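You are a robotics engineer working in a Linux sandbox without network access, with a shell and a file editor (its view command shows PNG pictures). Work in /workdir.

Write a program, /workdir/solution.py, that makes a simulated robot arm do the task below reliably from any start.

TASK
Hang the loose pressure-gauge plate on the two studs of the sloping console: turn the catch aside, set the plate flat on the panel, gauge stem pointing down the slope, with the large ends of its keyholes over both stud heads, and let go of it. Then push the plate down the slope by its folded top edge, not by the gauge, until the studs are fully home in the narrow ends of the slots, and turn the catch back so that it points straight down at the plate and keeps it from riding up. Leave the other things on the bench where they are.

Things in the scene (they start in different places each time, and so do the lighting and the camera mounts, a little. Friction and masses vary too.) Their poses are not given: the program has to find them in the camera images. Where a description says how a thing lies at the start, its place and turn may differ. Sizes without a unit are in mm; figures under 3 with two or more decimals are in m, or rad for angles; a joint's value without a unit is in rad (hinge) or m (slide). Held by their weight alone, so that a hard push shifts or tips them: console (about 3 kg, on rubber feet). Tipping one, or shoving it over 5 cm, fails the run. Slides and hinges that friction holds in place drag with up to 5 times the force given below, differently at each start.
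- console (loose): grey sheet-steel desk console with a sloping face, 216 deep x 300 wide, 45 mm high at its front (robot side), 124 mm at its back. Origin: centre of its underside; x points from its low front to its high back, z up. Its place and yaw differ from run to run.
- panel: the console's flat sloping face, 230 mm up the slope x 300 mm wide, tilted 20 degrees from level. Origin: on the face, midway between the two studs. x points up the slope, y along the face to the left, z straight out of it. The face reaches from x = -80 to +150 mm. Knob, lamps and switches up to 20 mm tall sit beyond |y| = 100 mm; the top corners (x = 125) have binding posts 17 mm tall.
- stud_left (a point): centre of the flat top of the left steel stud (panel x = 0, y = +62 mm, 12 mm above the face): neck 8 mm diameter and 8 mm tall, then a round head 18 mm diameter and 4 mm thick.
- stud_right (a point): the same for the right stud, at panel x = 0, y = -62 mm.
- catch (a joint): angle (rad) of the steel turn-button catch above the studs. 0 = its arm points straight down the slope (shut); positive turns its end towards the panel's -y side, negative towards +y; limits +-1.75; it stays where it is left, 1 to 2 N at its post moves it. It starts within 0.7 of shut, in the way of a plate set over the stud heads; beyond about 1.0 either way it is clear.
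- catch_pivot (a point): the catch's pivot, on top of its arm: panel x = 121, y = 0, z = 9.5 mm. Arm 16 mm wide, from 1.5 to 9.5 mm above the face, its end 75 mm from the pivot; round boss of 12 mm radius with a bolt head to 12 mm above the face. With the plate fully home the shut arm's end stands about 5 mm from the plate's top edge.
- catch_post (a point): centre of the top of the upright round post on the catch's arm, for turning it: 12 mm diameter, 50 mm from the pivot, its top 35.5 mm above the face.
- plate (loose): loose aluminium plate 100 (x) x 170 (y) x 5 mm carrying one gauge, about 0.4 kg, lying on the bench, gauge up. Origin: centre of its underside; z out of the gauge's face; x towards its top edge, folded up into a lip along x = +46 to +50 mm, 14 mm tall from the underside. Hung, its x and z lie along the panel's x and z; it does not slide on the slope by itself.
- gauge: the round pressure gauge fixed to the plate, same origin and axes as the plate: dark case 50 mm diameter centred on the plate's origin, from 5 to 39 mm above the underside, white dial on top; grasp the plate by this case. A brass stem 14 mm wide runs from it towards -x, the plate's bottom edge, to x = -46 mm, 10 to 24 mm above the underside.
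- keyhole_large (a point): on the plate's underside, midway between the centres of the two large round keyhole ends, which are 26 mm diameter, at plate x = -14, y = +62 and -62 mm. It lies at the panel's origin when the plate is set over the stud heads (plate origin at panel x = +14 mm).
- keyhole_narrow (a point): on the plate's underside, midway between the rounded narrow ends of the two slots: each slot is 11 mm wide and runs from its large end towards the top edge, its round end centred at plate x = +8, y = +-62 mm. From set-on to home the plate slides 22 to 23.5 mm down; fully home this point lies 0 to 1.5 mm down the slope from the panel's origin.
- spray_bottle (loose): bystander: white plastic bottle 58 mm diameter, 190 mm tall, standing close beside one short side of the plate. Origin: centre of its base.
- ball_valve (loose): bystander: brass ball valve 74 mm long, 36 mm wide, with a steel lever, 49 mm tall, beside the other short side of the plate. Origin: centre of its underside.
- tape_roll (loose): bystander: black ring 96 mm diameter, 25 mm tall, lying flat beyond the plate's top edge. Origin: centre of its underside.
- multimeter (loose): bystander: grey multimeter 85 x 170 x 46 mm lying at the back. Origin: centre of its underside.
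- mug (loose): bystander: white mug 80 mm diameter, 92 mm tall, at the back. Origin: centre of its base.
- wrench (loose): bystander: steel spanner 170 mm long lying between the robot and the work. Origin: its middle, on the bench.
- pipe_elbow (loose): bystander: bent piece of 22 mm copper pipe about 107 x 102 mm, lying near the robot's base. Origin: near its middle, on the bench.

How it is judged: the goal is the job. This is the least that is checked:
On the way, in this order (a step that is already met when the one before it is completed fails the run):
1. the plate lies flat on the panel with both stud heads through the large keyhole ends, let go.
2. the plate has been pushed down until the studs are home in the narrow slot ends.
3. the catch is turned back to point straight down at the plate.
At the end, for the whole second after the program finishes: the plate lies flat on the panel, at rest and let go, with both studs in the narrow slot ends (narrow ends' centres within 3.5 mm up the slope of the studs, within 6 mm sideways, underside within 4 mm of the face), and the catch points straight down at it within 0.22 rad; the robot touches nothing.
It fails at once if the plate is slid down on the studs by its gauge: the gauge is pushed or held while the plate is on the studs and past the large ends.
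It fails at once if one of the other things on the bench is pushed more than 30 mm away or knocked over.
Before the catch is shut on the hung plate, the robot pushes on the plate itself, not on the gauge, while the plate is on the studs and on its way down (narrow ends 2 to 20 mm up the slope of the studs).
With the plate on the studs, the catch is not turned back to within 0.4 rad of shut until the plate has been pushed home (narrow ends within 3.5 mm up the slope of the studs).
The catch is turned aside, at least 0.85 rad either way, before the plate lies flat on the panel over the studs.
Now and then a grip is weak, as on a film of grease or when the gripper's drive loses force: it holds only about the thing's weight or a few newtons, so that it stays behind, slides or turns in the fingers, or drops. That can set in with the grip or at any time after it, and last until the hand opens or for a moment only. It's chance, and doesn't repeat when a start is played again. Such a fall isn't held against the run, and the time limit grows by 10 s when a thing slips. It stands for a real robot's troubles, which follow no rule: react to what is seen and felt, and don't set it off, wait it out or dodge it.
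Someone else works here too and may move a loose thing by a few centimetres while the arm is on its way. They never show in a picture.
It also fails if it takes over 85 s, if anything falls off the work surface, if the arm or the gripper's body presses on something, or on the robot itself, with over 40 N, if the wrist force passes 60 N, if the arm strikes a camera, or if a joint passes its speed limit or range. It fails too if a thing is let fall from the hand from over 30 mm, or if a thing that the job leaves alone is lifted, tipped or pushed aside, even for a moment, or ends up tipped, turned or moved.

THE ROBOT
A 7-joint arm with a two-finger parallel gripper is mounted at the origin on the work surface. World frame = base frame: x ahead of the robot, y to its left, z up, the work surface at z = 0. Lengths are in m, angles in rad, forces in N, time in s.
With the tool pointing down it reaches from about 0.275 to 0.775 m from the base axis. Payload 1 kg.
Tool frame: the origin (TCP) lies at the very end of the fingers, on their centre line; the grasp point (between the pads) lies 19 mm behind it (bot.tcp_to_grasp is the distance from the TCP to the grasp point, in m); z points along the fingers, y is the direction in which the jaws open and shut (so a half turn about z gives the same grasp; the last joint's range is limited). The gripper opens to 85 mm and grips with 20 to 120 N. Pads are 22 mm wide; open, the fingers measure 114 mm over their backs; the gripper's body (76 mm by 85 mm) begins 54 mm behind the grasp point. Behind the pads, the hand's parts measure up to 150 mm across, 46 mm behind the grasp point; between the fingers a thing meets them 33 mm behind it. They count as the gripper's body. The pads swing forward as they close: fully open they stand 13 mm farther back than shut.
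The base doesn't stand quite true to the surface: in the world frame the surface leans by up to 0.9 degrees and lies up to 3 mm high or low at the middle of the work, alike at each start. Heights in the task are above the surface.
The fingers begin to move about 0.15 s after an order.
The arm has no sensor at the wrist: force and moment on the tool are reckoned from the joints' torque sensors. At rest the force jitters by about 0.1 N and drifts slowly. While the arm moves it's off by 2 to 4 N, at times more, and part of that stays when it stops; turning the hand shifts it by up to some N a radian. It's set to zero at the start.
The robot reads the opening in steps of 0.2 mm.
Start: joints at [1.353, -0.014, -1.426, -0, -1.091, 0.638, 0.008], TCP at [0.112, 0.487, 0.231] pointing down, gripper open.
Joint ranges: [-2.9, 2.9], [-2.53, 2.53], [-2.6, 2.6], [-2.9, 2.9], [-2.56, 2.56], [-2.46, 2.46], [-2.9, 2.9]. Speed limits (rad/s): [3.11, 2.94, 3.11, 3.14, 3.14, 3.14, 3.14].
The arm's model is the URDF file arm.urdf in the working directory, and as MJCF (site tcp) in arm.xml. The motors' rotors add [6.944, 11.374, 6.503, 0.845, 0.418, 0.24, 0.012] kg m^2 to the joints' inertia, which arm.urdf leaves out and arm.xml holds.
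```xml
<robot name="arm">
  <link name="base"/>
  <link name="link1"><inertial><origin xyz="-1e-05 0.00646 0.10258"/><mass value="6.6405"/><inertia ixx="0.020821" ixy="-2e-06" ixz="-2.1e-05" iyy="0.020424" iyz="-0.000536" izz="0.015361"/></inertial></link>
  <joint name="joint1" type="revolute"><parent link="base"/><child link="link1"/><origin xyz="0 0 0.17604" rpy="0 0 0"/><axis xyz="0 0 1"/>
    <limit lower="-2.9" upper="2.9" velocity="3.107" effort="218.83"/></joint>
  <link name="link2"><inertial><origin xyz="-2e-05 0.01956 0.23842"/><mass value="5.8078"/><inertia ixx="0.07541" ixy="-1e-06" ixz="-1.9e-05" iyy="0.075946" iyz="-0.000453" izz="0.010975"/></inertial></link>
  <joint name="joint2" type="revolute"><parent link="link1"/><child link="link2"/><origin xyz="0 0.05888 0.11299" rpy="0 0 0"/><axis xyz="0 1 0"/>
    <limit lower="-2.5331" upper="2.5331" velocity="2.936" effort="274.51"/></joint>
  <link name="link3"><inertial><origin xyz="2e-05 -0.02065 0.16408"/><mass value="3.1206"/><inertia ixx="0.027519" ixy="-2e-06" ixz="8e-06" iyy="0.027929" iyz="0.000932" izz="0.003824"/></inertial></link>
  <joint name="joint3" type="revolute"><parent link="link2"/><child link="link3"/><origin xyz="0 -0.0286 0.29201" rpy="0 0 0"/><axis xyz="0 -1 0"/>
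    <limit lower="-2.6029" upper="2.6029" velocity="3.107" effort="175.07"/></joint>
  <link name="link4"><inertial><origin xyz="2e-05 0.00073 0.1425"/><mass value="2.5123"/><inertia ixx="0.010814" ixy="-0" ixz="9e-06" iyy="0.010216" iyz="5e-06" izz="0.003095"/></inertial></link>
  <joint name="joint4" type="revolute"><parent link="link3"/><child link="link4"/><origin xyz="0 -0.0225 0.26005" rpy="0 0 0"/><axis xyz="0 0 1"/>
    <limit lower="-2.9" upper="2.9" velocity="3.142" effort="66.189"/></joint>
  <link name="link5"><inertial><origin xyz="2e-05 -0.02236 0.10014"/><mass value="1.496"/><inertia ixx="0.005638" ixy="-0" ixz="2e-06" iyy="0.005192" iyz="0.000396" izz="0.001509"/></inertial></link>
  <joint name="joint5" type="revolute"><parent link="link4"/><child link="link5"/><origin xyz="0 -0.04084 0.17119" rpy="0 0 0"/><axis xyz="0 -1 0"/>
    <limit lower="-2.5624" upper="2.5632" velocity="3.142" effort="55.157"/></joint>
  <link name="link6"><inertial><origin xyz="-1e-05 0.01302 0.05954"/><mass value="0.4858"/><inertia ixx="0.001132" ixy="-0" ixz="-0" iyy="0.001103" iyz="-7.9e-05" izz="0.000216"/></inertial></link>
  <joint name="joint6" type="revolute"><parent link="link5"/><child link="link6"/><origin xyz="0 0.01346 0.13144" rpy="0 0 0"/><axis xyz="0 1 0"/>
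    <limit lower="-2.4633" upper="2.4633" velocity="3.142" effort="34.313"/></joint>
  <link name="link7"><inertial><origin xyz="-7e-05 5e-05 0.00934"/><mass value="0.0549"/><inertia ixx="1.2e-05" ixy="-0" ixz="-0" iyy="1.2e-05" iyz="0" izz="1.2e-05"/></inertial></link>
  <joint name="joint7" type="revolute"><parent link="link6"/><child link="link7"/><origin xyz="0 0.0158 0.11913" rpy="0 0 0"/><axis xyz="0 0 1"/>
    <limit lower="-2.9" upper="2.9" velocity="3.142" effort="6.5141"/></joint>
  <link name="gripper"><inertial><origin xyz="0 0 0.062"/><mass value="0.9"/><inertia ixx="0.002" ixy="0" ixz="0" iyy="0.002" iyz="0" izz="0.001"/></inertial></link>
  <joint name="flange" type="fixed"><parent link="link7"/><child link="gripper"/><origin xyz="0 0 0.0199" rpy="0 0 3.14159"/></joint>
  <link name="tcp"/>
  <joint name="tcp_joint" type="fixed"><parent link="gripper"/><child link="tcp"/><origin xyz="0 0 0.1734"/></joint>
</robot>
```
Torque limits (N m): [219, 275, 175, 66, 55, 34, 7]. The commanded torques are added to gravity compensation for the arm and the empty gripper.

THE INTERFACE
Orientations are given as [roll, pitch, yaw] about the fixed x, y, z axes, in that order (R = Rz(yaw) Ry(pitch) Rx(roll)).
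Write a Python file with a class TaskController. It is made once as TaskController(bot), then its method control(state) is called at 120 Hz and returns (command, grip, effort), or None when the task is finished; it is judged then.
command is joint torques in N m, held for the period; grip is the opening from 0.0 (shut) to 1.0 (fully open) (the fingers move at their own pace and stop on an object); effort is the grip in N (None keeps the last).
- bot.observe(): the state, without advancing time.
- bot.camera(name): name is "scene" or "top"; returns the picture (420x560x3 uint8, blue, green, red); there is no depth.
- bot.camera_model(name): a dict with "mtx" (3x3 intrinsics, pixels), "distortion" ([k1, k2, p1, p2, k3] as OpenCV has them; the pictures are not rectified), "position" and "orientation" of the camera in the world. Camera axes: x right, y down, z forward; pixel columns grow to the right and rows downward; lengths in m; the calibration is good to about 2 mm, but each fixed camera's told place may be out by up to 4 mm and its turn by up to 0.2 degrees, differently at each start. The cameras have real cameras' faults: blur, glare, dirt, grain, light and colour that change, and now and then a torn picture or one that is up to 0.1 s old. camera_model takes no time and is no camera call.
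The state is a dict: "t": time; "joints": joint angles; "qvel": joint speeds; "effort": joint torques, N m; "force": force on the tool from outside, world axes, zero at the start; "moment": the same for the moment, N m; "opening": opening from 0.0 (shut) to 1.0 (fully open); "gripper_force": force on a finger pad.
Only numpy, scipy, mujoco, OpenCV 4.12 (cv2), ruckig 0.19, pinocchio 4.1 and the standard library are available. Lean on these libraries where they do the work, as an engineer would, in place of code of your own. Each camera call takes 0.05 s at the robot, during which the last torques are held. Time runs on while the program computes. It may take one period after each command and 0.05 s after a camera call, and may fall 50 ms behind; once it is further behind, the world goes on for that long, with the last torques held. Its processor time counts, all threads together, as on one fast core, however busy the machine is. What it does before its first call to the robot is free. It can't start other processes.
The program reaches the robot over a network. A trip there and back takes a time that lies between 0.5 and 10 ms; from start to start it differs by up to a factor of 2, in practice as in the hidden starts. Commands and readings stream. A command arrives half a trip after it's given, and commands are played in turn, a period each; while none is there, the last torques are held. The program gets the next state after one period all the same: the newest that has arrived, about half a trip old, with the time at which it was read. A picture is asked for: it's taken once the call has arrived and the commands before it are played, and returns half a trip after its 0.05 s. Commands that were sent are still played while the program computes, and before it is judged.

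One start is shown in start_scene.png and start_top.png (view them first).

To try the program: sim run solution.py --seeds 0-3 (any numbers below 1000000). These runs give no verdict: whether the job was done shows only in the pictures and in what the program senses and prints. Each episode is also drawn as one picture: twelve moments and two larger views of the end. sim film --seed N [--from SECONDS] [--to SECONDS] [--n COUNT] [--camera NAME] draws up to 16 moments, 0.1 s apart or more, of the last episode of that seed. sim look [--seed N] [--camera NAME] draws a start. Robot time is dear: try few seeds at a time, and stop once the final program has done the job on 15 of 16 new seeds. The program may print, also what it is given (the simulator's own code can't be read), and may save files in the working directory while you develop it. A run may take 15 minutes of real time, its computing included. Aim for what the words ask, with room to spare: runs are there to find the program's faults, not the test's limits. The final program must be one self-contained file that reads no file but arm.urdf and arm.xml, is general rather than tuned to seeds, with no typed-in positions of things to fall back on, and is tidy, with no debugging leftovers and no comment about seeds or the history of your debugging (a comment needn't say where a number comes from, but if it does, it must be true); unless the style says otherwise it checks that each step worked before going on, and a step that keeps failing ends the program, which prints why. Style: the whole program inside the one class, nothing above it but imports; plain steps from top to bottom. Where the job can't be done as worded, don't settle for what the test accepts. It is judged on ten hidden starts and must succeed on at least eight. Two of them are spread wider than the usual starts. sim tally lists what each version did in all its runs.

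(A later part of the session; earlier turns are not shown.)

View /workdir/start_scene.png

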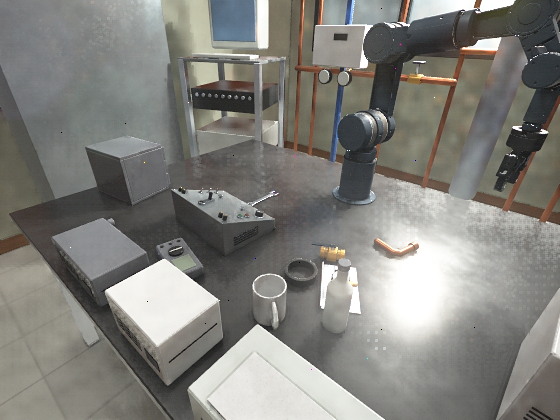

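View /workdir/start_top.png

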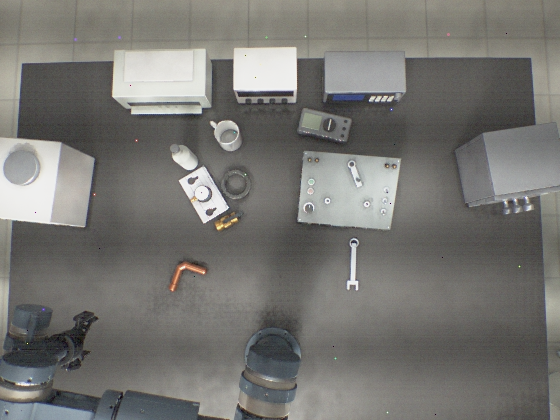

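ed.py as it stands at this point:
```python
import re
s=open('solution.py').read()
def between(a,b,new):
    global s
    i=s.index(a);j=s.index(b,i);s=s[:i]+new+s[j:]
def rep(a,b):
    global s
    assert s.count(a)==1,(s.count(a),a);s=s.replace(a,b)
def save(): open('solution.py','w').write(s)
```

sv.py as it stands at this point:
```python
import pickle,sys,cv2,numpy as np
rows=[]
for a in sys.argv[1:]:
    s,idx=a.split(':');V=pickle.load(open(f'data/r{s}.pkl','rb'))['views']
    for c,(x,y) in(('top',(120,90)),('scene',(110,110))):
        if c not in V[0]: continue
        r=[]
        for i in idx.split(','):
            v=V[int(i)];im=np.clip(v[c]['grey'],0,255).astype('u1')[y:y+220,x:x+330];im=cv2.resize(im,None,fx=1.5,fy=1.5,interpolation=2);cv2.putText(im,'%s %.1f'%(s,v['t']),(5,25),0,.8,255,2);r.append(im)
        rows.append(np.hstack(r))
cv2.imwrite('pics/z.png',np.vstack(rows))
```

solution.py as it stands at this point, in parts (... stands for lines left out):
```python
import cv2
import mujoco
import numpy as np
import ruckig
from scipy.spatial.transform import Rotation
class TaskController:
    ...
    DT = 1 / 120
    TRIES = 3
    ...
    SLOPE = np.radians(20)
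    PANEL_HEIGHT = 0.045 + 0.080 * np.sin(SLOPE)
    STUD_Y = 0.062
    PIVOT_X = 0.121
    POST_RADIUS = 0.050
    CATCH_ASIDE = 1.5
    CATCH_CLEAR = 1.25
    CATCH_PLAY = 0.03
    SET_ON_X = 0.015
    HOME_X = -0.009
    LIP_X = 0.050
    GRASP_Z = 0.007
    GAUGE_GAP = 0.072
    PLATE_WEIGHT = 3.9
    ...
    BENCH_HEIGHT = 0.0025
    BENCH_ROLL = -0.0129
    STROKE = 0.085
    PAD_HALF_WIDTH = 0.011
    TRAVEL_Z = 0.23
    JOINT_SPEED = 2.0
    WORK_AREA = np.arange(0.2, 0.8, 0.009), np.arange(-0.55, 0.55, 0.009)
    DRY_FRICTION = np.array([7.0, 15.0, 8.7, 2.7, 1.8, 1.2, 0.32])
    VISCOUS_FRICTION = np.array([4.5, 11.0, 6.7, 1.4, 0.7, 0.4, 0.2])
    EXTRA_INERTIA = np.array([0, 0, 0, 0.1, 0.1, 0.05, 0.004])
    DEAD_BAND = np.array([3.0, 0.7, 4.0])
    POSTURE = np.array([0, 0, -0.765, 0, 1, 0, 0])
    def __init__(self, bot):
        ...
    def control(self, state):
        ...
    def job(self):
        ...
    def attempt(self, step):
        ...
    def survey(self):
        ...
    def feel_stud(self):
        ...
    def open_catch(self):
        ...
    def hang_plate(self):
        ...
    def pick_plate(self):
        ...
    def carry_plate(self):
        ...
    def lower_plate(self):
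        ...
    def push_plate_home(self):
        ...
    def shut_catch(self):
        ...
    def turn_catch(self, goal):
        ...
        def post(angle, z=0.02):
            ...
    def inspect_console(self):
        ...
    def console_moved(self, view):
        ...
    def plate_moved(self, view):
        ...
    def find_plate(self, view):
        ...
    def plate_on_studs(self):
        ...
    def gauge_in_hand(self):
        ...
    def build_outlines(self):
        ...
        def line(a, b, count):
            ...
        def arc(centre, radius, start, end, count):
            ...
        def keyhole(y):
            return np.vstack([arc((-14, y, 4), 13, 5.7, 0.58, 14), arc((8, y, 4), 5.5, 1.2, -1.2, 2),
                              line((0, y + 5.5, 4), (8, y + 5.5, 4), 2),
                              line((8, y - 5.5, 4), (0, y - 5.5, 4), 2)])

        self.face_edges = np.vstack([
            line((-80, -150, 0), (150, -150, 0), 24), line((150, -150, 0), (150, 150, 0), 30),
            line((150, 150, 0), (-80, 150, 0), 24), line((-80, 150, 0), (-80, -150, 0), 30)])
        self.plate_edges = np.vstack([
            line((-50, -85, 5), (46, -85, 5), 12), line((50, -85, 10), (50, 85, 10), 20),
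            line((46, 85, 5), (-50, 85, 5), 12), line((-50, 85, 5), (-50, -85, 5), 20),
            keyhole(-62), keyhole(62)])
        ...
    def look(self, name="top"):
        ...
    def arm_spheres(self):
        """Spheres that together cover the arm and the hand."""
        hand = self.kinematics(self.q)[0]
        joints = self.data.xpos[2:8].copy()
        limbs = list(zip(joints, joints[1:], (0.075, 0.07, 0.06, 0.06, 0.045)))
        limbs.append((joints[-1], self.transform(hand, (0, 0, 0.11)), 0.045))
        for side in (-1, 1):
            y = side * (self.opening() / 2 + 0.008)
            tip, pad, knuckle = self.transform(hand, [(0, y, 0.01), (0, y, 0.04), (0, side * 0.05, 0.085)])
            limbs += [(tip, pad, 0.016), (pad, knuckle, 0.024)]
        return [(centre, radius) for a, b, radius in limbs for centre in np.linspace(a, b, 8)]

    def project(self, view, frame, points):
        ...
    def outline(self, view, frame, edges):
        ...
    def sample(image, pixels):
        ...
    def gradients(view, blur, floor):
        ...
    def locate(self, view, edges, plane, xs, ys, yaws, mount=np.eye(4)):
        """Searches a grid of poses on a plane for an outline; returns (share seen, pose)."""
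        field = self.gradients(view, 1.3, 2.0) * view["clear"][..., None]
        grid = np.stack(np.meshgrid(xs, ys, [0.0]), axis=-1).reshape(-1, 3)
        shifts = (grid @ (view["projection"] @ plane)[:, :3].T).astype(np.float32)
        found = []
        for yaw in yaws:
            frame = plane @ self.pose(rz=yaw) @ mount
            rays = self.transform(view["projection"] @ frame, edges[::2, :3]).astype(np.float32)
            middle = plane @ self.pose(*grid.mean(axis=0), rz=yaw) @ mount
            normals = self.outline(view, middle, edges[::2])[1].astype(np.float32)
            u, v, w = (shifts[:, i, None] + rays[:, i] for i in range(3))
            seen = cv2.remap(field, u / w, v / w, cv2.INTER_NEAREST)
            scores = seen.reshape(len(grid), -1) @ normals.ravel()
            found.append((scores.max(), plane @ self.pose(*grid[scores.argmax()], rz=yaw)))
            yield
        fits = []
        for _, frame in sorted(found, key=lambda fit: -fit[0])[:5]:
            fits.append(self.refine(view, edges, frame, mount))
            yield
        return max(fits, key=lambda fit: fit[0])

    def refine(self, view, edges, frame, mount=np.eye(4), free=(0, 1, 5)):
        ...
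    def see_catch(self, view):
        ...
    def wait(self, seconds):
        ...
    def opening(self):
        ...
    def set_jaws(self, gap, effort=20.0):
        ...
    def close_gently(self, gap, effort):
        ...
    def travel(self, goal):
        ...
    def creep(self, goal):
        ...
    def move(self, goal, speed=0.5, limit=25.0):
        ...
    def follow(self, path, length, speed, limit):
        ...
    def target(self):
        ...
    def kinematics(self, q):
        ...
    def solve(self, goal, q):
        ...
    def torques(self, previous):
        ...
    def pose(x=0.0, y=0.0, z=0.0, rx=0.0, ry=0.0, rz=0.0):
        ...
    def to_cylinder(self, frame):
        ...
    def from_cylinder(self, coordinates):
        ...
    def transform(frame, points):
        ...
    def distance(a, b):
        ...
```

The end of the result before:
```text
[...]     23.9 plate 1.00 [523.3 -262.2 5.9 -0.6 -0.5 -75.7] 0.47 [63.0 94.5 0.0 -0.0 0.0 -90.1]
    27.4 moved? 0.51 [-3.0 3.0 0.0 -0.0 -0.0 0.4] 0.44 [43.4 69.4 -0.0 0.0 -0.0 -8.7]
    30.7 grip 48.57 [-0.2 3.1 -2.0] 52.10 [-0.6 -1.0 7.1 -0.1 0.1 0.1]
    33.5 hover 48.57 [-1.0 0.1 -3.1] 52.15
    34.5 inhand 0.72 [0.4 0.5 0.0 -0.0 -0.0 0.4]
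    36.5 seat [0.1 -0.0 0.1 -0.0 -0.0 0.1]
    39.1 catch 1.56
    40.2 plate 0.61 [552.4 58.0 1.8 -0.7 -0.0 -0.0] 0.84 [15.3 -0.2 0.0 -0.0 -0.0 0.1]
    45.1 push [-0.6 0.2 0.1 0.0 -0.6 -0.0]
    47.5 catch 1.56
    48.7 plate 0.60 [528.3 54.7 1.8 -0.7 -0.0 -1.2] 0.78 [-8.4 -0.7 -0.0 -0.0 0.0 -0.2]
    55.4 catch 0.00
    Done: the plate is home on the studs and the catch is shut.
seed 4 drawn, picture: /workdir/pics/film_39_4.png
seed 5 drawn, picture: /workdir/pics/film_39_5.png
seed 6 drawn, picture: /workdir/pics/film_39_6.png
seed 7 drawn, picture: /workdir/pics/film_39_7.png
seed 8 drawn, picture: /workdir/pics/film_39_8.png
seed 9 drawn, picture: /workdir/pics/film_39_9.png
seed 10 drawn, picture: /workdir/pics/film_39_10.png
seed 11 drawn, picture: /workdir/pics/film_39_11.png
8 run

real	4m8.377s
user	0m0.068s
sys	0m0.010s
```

```bash
cd /workdir; cat > pl.py <<'E'
import pickle,sys,cv2,numpy as np
rows=[]
for a in sys.argv[1:]:
    s,t0,t1=a.split(':');t0=float(t0);t1=float(t1)
    L=[l for l in pickle.load(open(f'data/r{s}.pkl','rb'))['log'] if t0<=l['t']<=t1]
    t=np.array([l['t'] for l in L]);r=[]
    for name,Y in(('F hand',[l['force']@l['hand'][:3,:3] for l in L]),('M hand',[l['moment']@l['hand'][:3,:3] for l in L]),('open,gripF,z/4',[[l['opening']*85,l['gripper_force'],l['hand'][2,3]*250] for l in L]),('err mm',[(l['hand']-k['ref'])[:3,3]*1e3 for l,k in zip(L,L[:1]+L)])):
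        Y=np.array(Y);im=np.full((260,490,3),255,'u1');lo,hi=Y.min(),Y.max()
        for k in range(int(t0)+1,int(t1)+1): x=int((k-t0)/(t1-t0)*480);cv2.line(im,(x,0),(x,260),(220,)*3)
        y=int(250+lo/(hi-lo)*225);cv2.line(im,(0,y),(480,y),(150,)*3)
        for j,c in enumerate(((0,0,255),(0,150,0),(255,0,0))): cv2.polylines(im,[np.c_[(t-t0)/(t1-t0)*480,250-(Y[:,j]-lo)/(hi-lo)*225].astype('i4')],False,c)
        cv2.putText(im,f'{a} {name} [{lo:.2f},{hi:.2f}]',(3,15),0,.5,(0,0,0));r.append(im)
    rows.append(np.hstack(r))
cv2.imwrite('pics/p.png',np.vstack(rows))
E
python3 pl.py 8:38.8:41.5 7:35:38 5:29.5:35.5 6:28:33.5 6:6:15 6:41:46 6:15:21; python3 sv.py 4:5,6,7,8 8:7,8,9,10 11:5,6,7,8
```

View /workdir/pics/p.png

View /workdir/pics/z.png

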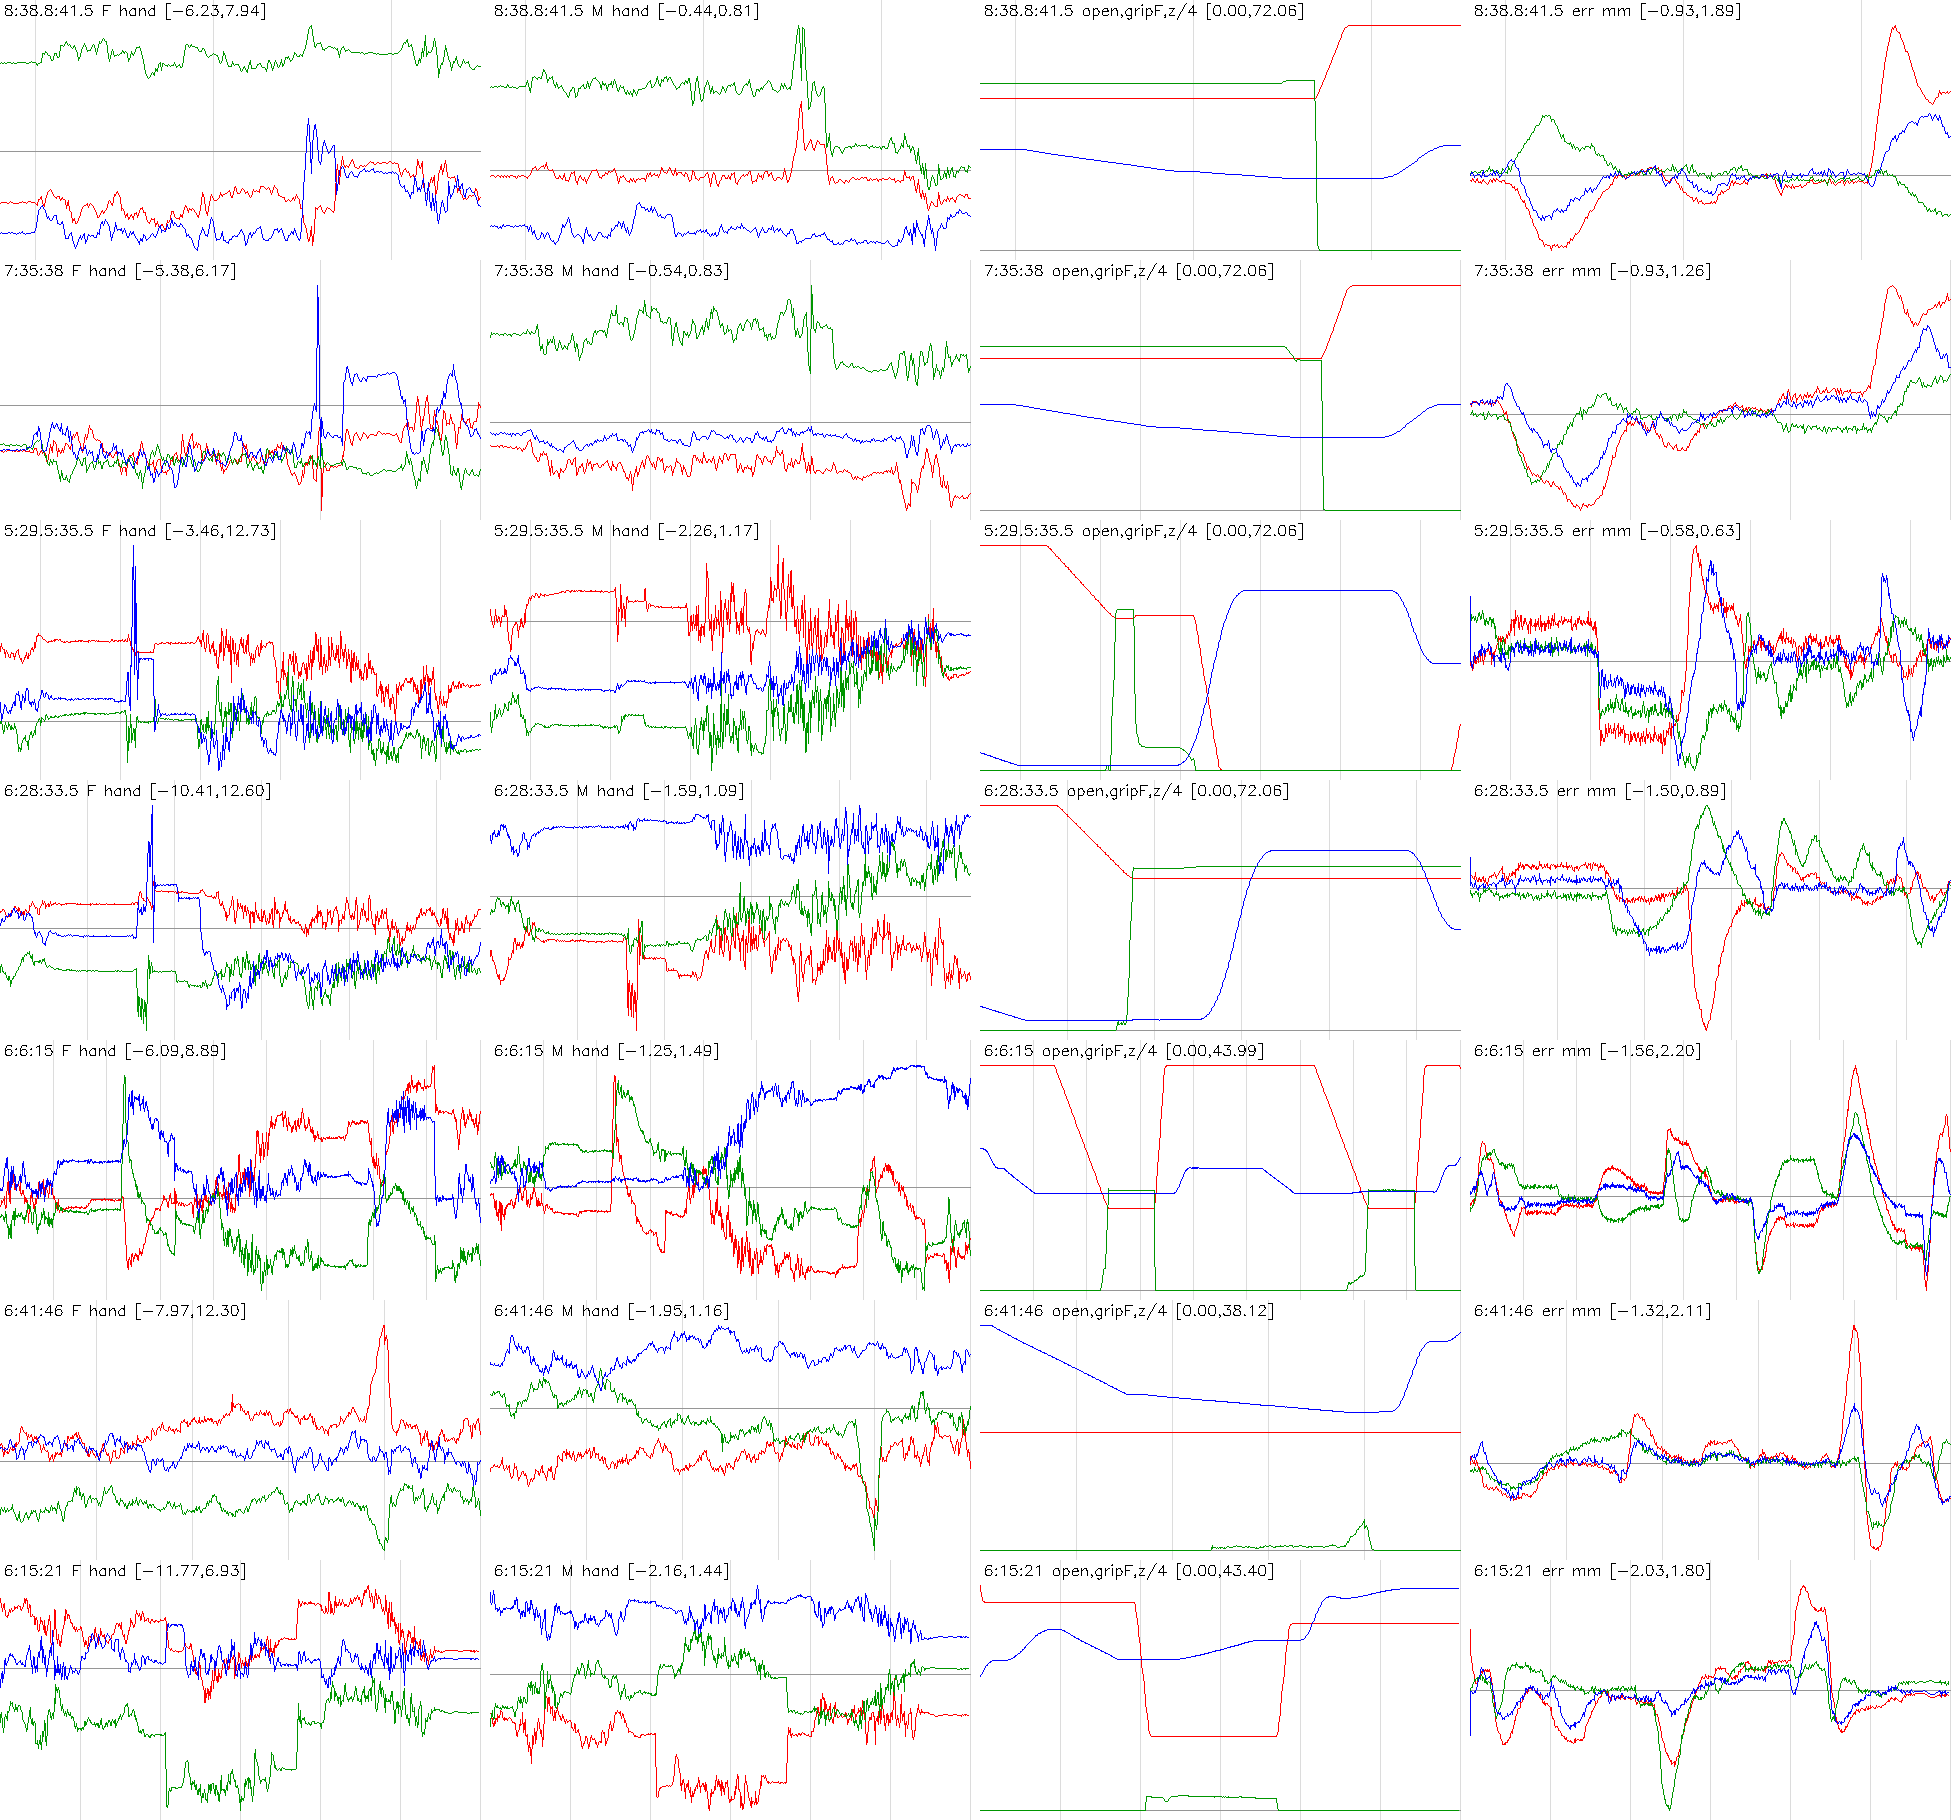

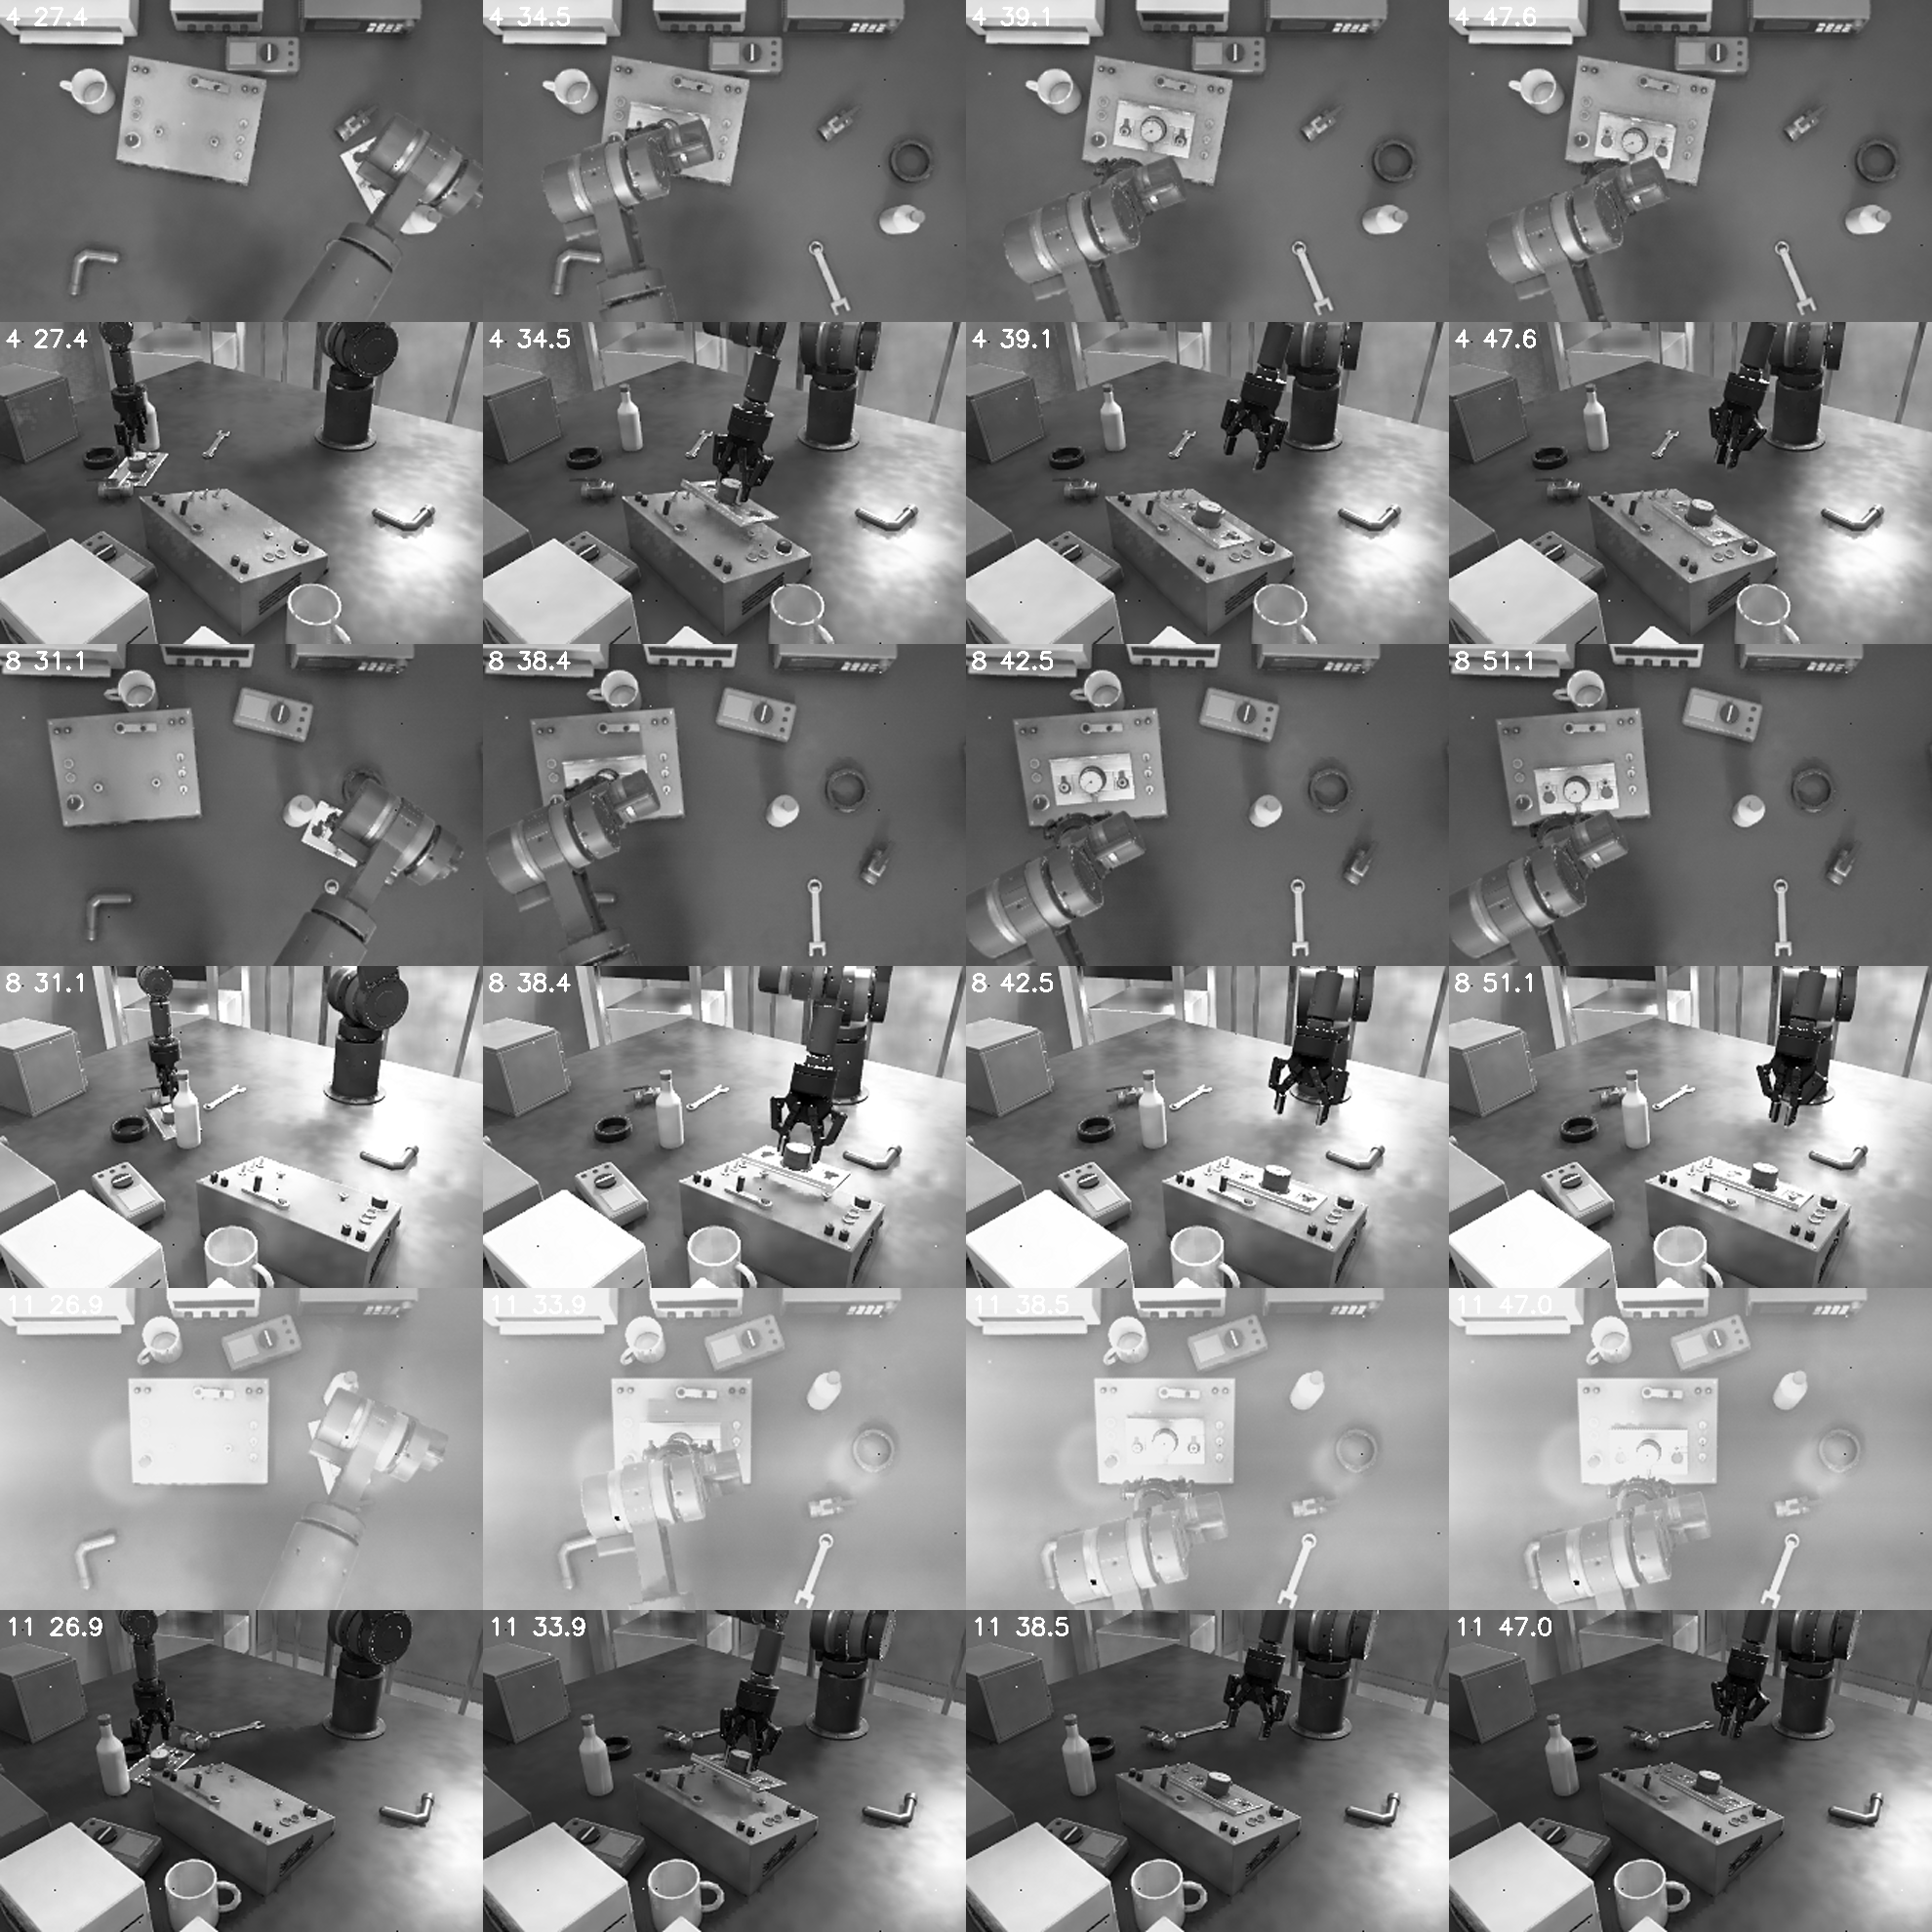

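```bash
cd /workdir; python3 - <<'E'
import pickle,cv2,numpy as np
from solution import TaskController as C
np.set_printoptions(precision=2,suppress=True,linewidth=200)
s=C(None);out=[]
for k in (4,6,7,8,10,11):
    D=pickle.load(open(f'data/r{k}.pkl','rb'));v=[v for v in D['views'] if v['payload']][-1];col=[]
    for c in('top','scene'):
        im=cv2.cvtColor(cv2.resize(np.clip(v[c]['grey'],0,255).astype('u1'),None,fx=4,fy=4,interpolation=2),8)
        im[...,0]=im[...,0]*cv2.resize(v[c]['clear'],None,fx=4,fy=4)
        T=v['hand']@s.pose(z=-.007)
        for u in s.outline(v[c],T,s.plate_edges)[0]: cv2.circle(im,tuple(np.round(u*4+1.5).astype(int)),1,(0,0,255),-1)
        col.append(cv2.getRectSubPix(im,(330,330),tuple(np.round(s.project(v[c],T,[0,0,0])*4))))
    out.append(np.vstack(col))
    if k in(7,8,10):
        L=[l for l in D['log'] if l['payload']];print(k,np.array([l['gripper_force'] for l in L[::15]]))
        P=np.linalg.inv(v['panel'])
        for l in [l for l in D['log'] if abs(l['t']-L[-1]['t']+.05)<.2][::4]: print('  ',(P@l['hand'])[:3,3]*1e3,l['force']@l['hand'][:3,:3],l['moment']@l['hand'][:3,:3],round(l['gripper_force'],1))
cv2.imwrite('pics/z.png',np.hstack(out))
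E
```

View /workdir/pics/z.png

```text
7 [50.86 52.35 52.36 52.36 52.35 52.34 52.34 52.34 52.35 52.36 52.24 52.23 52.24 52.24 52.25 52.25 52.26 52.28 52.28 52.29 52.28 52.28 52.29 52.3  52.31 52.3  52.3  52.3  52.3  52.3  52.3  52.3  52.3
 52.3  52.3  52.3  52.3  52.29 52.3  52.3  52.3  52.3  52.3  51.48]
   [15.02  0.01 14.88] [-2.03 -2.7  -2.38] [-0.23  0.49 -0.12] 52.3
   [15.08 -0.02 14.31] [-2.12 -2.86 -2.32] [-0.24  0.52 -0.12] 52.3
   [15.04  0.   13.67] [-2.98 -2.38 -2.23] [-0.19  0.59 -0.06] 52.3
   [15.02 -0.01 13.08] [-3.5  -2.68 -1.93] [-0.21  0.65 -0.05] 52.3
   [15.01  0.04 12.48] [-4.06 -2.87 -2.71] [-0.25  0.74 -0.04] 52.3
   [15.04 -0.   11.92] [-3.73 -3.14 -2.15] [-0.27  0.69 -0.06] 52.3
   [15.19 -0.07 11.34] [-2.7  -3.02 -1.34] [-0.25  0.52 -0.08] 50.9
   [15.21 -0.14 10.76] [-3.82 -2.82  0.09] [-0.22  0.64 -0.06] 48.3
   [15.2  -0.15 10.41] [-1.01 -3.25 -2.63] [-0.31  0.29 -0.06] 47.9
   [15.23 -0.11 10.41] [-3.03 -3.09 -1.71] [-0.32  0.54 -0.07] 47.8
   [15.23 -0.09 10.43] [-3.17 -3.09 -1.54] [-0.3   0.58 -0.08] 47.8
   [15.2  -0.14 10.43] [-3.21 -3.   -1.56] [-0.29  0.59 -0.08] 47.8
8 [51.38 52.34 52.36 52.36 52.35 52.35 52.35 52.35 52.36 52.35 52.22 52.23 52.22 52.23 52.23 52.23 52.24 52.26 52.26 52.26 52.26 52.27 52.27 52.3  47.36 53.23 53.23 53.23 53.23 53.23 53.25 53.25 53.25
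 53.25 53.25 53.25 53.26 53.25 53.25 53.25 53.25 53.25]
   [14.9   0.11 19.44] [-2.23  5.27 -5.56] [-0.06  0.41 -0.33] 53.3
   [14.89  0.11 18.79] [-2.37  5.7  -5.54] [-0.04  0.44 -0.36] 53.3
   [14.91  0.1  18.18] [-2.33  5.68 -4.97] [-0.01  0.48 -0.35] 53.3
   [14.95  0.03 17.56] [-2.88  5.77 -4.89] [-0.01  0.47 -0.33] 53.3
   [15.    0.   16.97] [-3.11  5.85 -5.66] [-0.04  0.43 -0.33] 53.3
   [15.   -0.01 16.42] [-2.91  5.88 -5.27] [-0.04  0.45 -0.35] 53.3
   [14.99  0.   15.79] [-3.07  5.94 -5.62] [-0.05  0.46 -0.35] 53.3
   [14.94  0.   15.24] [-4.68  6.46 -0.84] [ 0.1   0.67 -0.37] 54.0
   [14.7  -0.08 14.83] [-4.73  7.94 -1.41] [ 0.38  0.5  -0.4 ] 54.3
   [14.85 -0.03 14.93] [-3.66  6.77  0.64] [ 0.14  0.47 -0.38] 54.2
   [14.9  -0.02 14.97] [-3.82  6.4   0.25] [ 0.13  0.48 -0.36] 54.2
   [14.86 -0.03 14.95] [-3.64  6.61 -0.15] [ 0.16  0.41 -0.36] 54.2
10 [52.14 52.26 52.27 52.27 52.26 52.25 52.25 52.26 52.26 52.26 52.24 52.2  52.23 52.2  52.17 52.16 52.15 52.16 52.16 52.16 52.18 52.17 52.17 52.17 52.17 52.12 52.09 52.09 52.09 52.09 52.09 52.1  52.1
 52.1  52.1  52.1  52.1  52.13 52.12 52.13 52.12 52.12 52.12 52.12 51.69]
   [14.74 -0.25 14.34] [-0.71 -0.21 -1.69] [-0.25  0.79  0.12] 52.1
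   [14.79 -0.2  13.67] [-1.03  0.14 -1.33] [-0.34  0.78  0.02] 52.1
   [14.86 -0.17 13.09] [-1.39  0.75 -1.46] [-0.36  0.72 -0.11] 52.1
   [14.95 -0.04 12.56] [-0.82  0.9  -1.39] [-0.34  0.78 -0.04] 52.1
   [14.95 -0.09 11.9 ] [-1.99  0.35  0.08] [-0.22  0.84 -0.02] 52.1
   [14.88 -0.1  11.35] [-2.24  0.19  0.59] [-0.19  0.89  0.04] 51.9
   [14.85 -0.09 10.78] [-1.61  0.28  0.42] [-0.2   0.92  0.09] 51.7
   [14.66 -0.16 10.15] [-0.66  0.88  0.36] [-0.26  1.    0.13] 51.7
   [14.74 -0.15  9.81] [ 2.51  0.99 -2.27] [-0.23  0.59  0.14] 52.0
   [14.71 -0.12  9.78] [ 0.74  0.94 -1.4 ] [-0.23  0.79  0.15] 52.0
   [14.69 -0.1   9.81] [ 0.45  0.65 -1.03] [-0.28  0.87  0.15] 52.0
   [14.68 -0.1   9.81] [ 0.48  0.65 -1.11] [-0.26  0.86  0.18] 52.0
```

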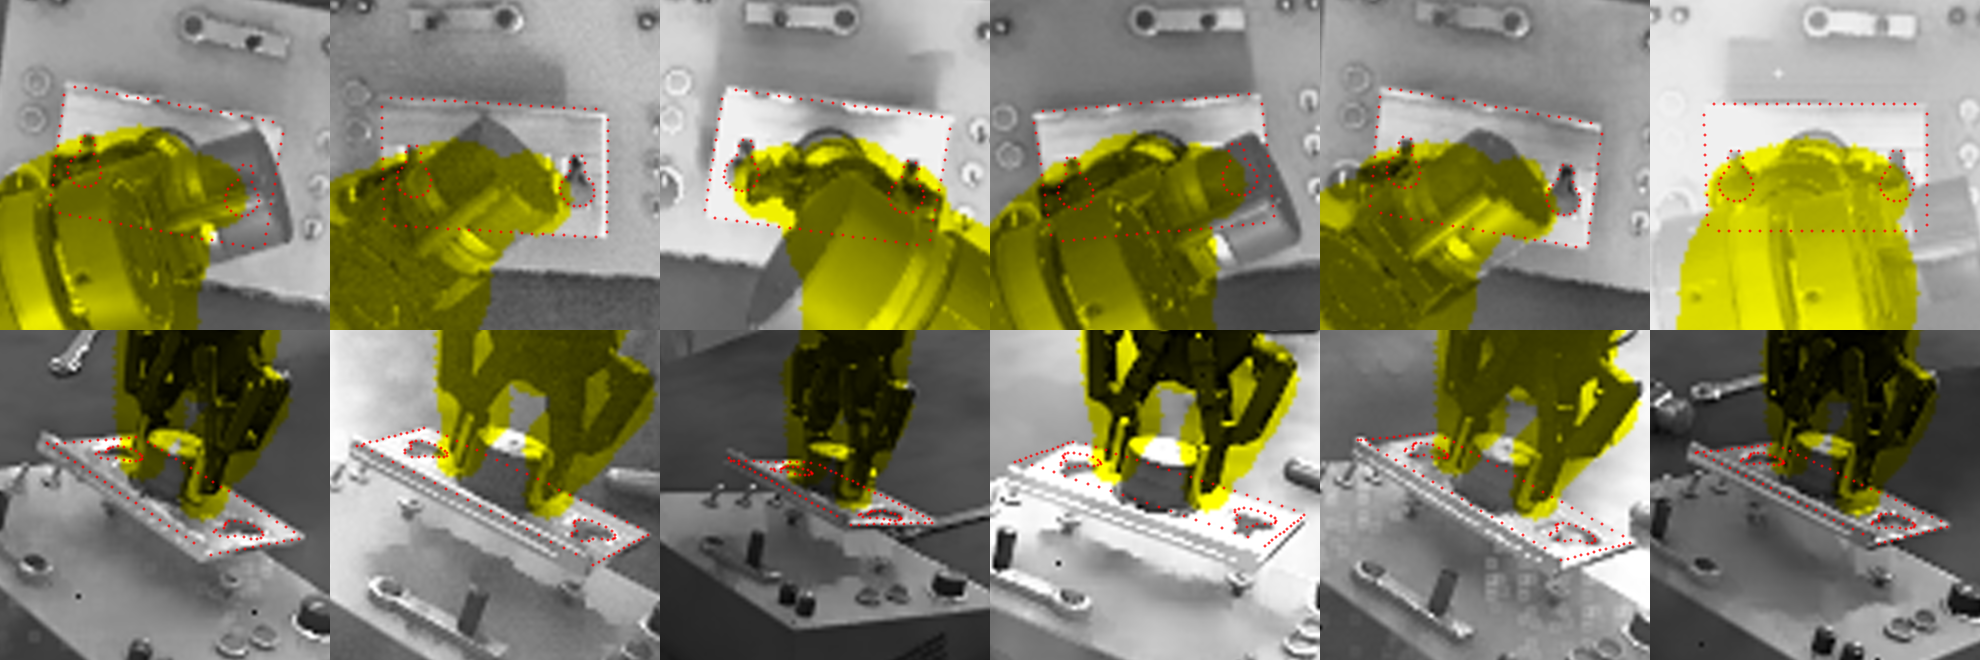

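```bash
cd /workdir; python3 - <<'E'
from ed import *
rep("keyhole(-62), keyhole(62)])","keyhole(-62), keyhole(62), arc((0, 0, 39), 22.5, 0, 2 * np.pi, 24)])")
rep('''        limbs.append((joints[-1], self.transform(hand, (0, 0, 0.11)), 0.045))
''','''        limbs.append((joints[3], joints[3] - 0.06 * self.data.xaxis[5], 0.05))
        limbs.append((joints[5], self.transform(hand, (0, 0, 0.11)), 0.045))
''')
rep("(0.075, 0.07, 0.06, 0.06, 0.045)","(0.075, 0.07, 0.055, 0.048, 0.04)")
rep("        for yaw in yaws:\n","        for count, yaw in enumerate(yaws):\n")
rep('''rz=yaw)))
            yield
''','''rz=yaw)))
            if count % (self.POSES_PER_PERIOD // len(grid) + 1) == 0:
                yield
''')
rep("    TRIES = 3\n","    TRIES = 4\n    POSES_PER_PERIOD = 9000\n")
save()
E
cat > t6.py <<'E'
import pickle,cv2,numpy as np,time
from solution import TaskController as C,Rotation
np.set_printoptions(precision=1,suppress=True,linewidth=200)
s=C(None);inv=np.linalg.inv
def run(g):
    try:
        while 1: next(g)
    except StopIteration as e: return e.value
f=lambda x:np.r_[x[:3,3]*1e3,np.degrees(Rotation.from_matrix(x[:3,:3]).as_rotvec())]
if __name__=='__main__':
  for k in range(4,12):
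    V=pickle.load(open(f'data/r{k}.pkl','rb'))['views']
    i=[j for j,v in enumerate(V) if v['payload']][-1]
    for j,T in((i-2,V[i-1]['plate']),(i+1,V[i]['panel']@s.pose(x=.014)),(i+2,V[i]['panel']@s.pose(x=-.009))):
        v=V[j]['top'];a,T=s.refine(v,s.plate_edges,T);b,U=s.refine(v,s.plate_edges,T@s.pose(z=.01,ry=.15),free=range(6))
        print(k,'%.2f %.2f'%(a,b),f(inv(T)@U),f(inv(V[i]['panel'])@T)[:2] if j>i else f(inv(V[i-1]['plate'])@T)[:2])
E
python3 t6.py
```

```text
4 0.98 0.99 [ 1.7  0.1 -3.7 -0.1 -3.9 -0. ] [-0.2 -0. ]
4 0.91 0.91 [-0.8  0.6 -4.   0.7  0.7 -0.1] [16.2  0.1]
4 0.91 0.91 [-1.3  0.8 -5.9  0.4  0.6  0. ] [-8.7  0.3]
5 1.00 1.00 [-0.7  1.2 -5.   0.6  0.5 -0. ] [ 0.1 -0.1]
5 1.00 1.00 [-0.8 -1.  -3.7 -0.8 -0.5  0.2] [12.9 -0.6]
5 0.94 0.95 [-0.2 -0.4 -1.3 -0.7 -0.5  0.2] [-8.6 -0.5]
6 1.00 1.00 [ 0.4 -0.2 -0.7 -1.  -1.6 -0.1] [-0.1  0.2]
6 0.97 0.96 [ 0.8 -0.5  2.4  0.  -1.  -0. ] [13.9  1.1]
6 0.93 0.94 [ 1.8 -1.6  6.5 -0.7 -0.5  0.1] [-8.9  0.7]
7 0.99 1.00 [ 0.3 -0.1  1.  -0.4 -3.  -0.1] [-0.1  0. ]
7 0.95 0.96 [-1.2 -0.6 -4.  -1.4  2.9  0.2] [13.6 -0.4]
7 0.90 0.89 [-2.  -1.1 -7.4 -0.7  2.4  0.1] [-9.  -0.1]
8 0.97 0.97 [-0.9  1.2  7.2  0.7 -1.   0.1] [-0.1  0. ]
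8 0.99 0.99 [ 0.2 -0.2  2.   0.8  0.8 -0.1] [11.7  0.1]
8 0.96 0.96 [-0.6  0.2 -1.2  0.4  1.5  0. ] [-9.7  0.1]
9 0.99 0.99 [ 0.3  0.  -0.1  0.3 -1.4  0.1] [-0.1 -0. ]
9 0.91 0.93 [-1.6 -1.7 -7.6  0.3 -1.8 -0. ] [16.4  0.3]
9 0.89 0.89 [-0.4 -0.6 -2.4  0.  -1.7  0. ] [-9.   0.4]
10 0.98 0.99 [-0.7 -1.8 -7.4 -1.5  0.2  0.1] [0.  0.2]
10 1.00 1.00 [ 0.7 -0.5  2.4  0.1 -0.3 -0. ] [12.6  0.1]
10 0.94 0.94 [-0.4  0.2 -0.9 -0.   0.6  0. ] [-9.4  0.6]
11 0.99 1.00 [ 0.4  0.   0.5  0.4 -2.8  0. ] [-0.2 -0.1]
11 0.81 0.81 [ 0.2 -0.3  4.3  0.9  3.5 -0.1] [15.5 -0.2]
11 0.74 0.75 [-1.3  0.2 -4.2  0.3  1.7 -0. ] [-8.2 -0.8]
```

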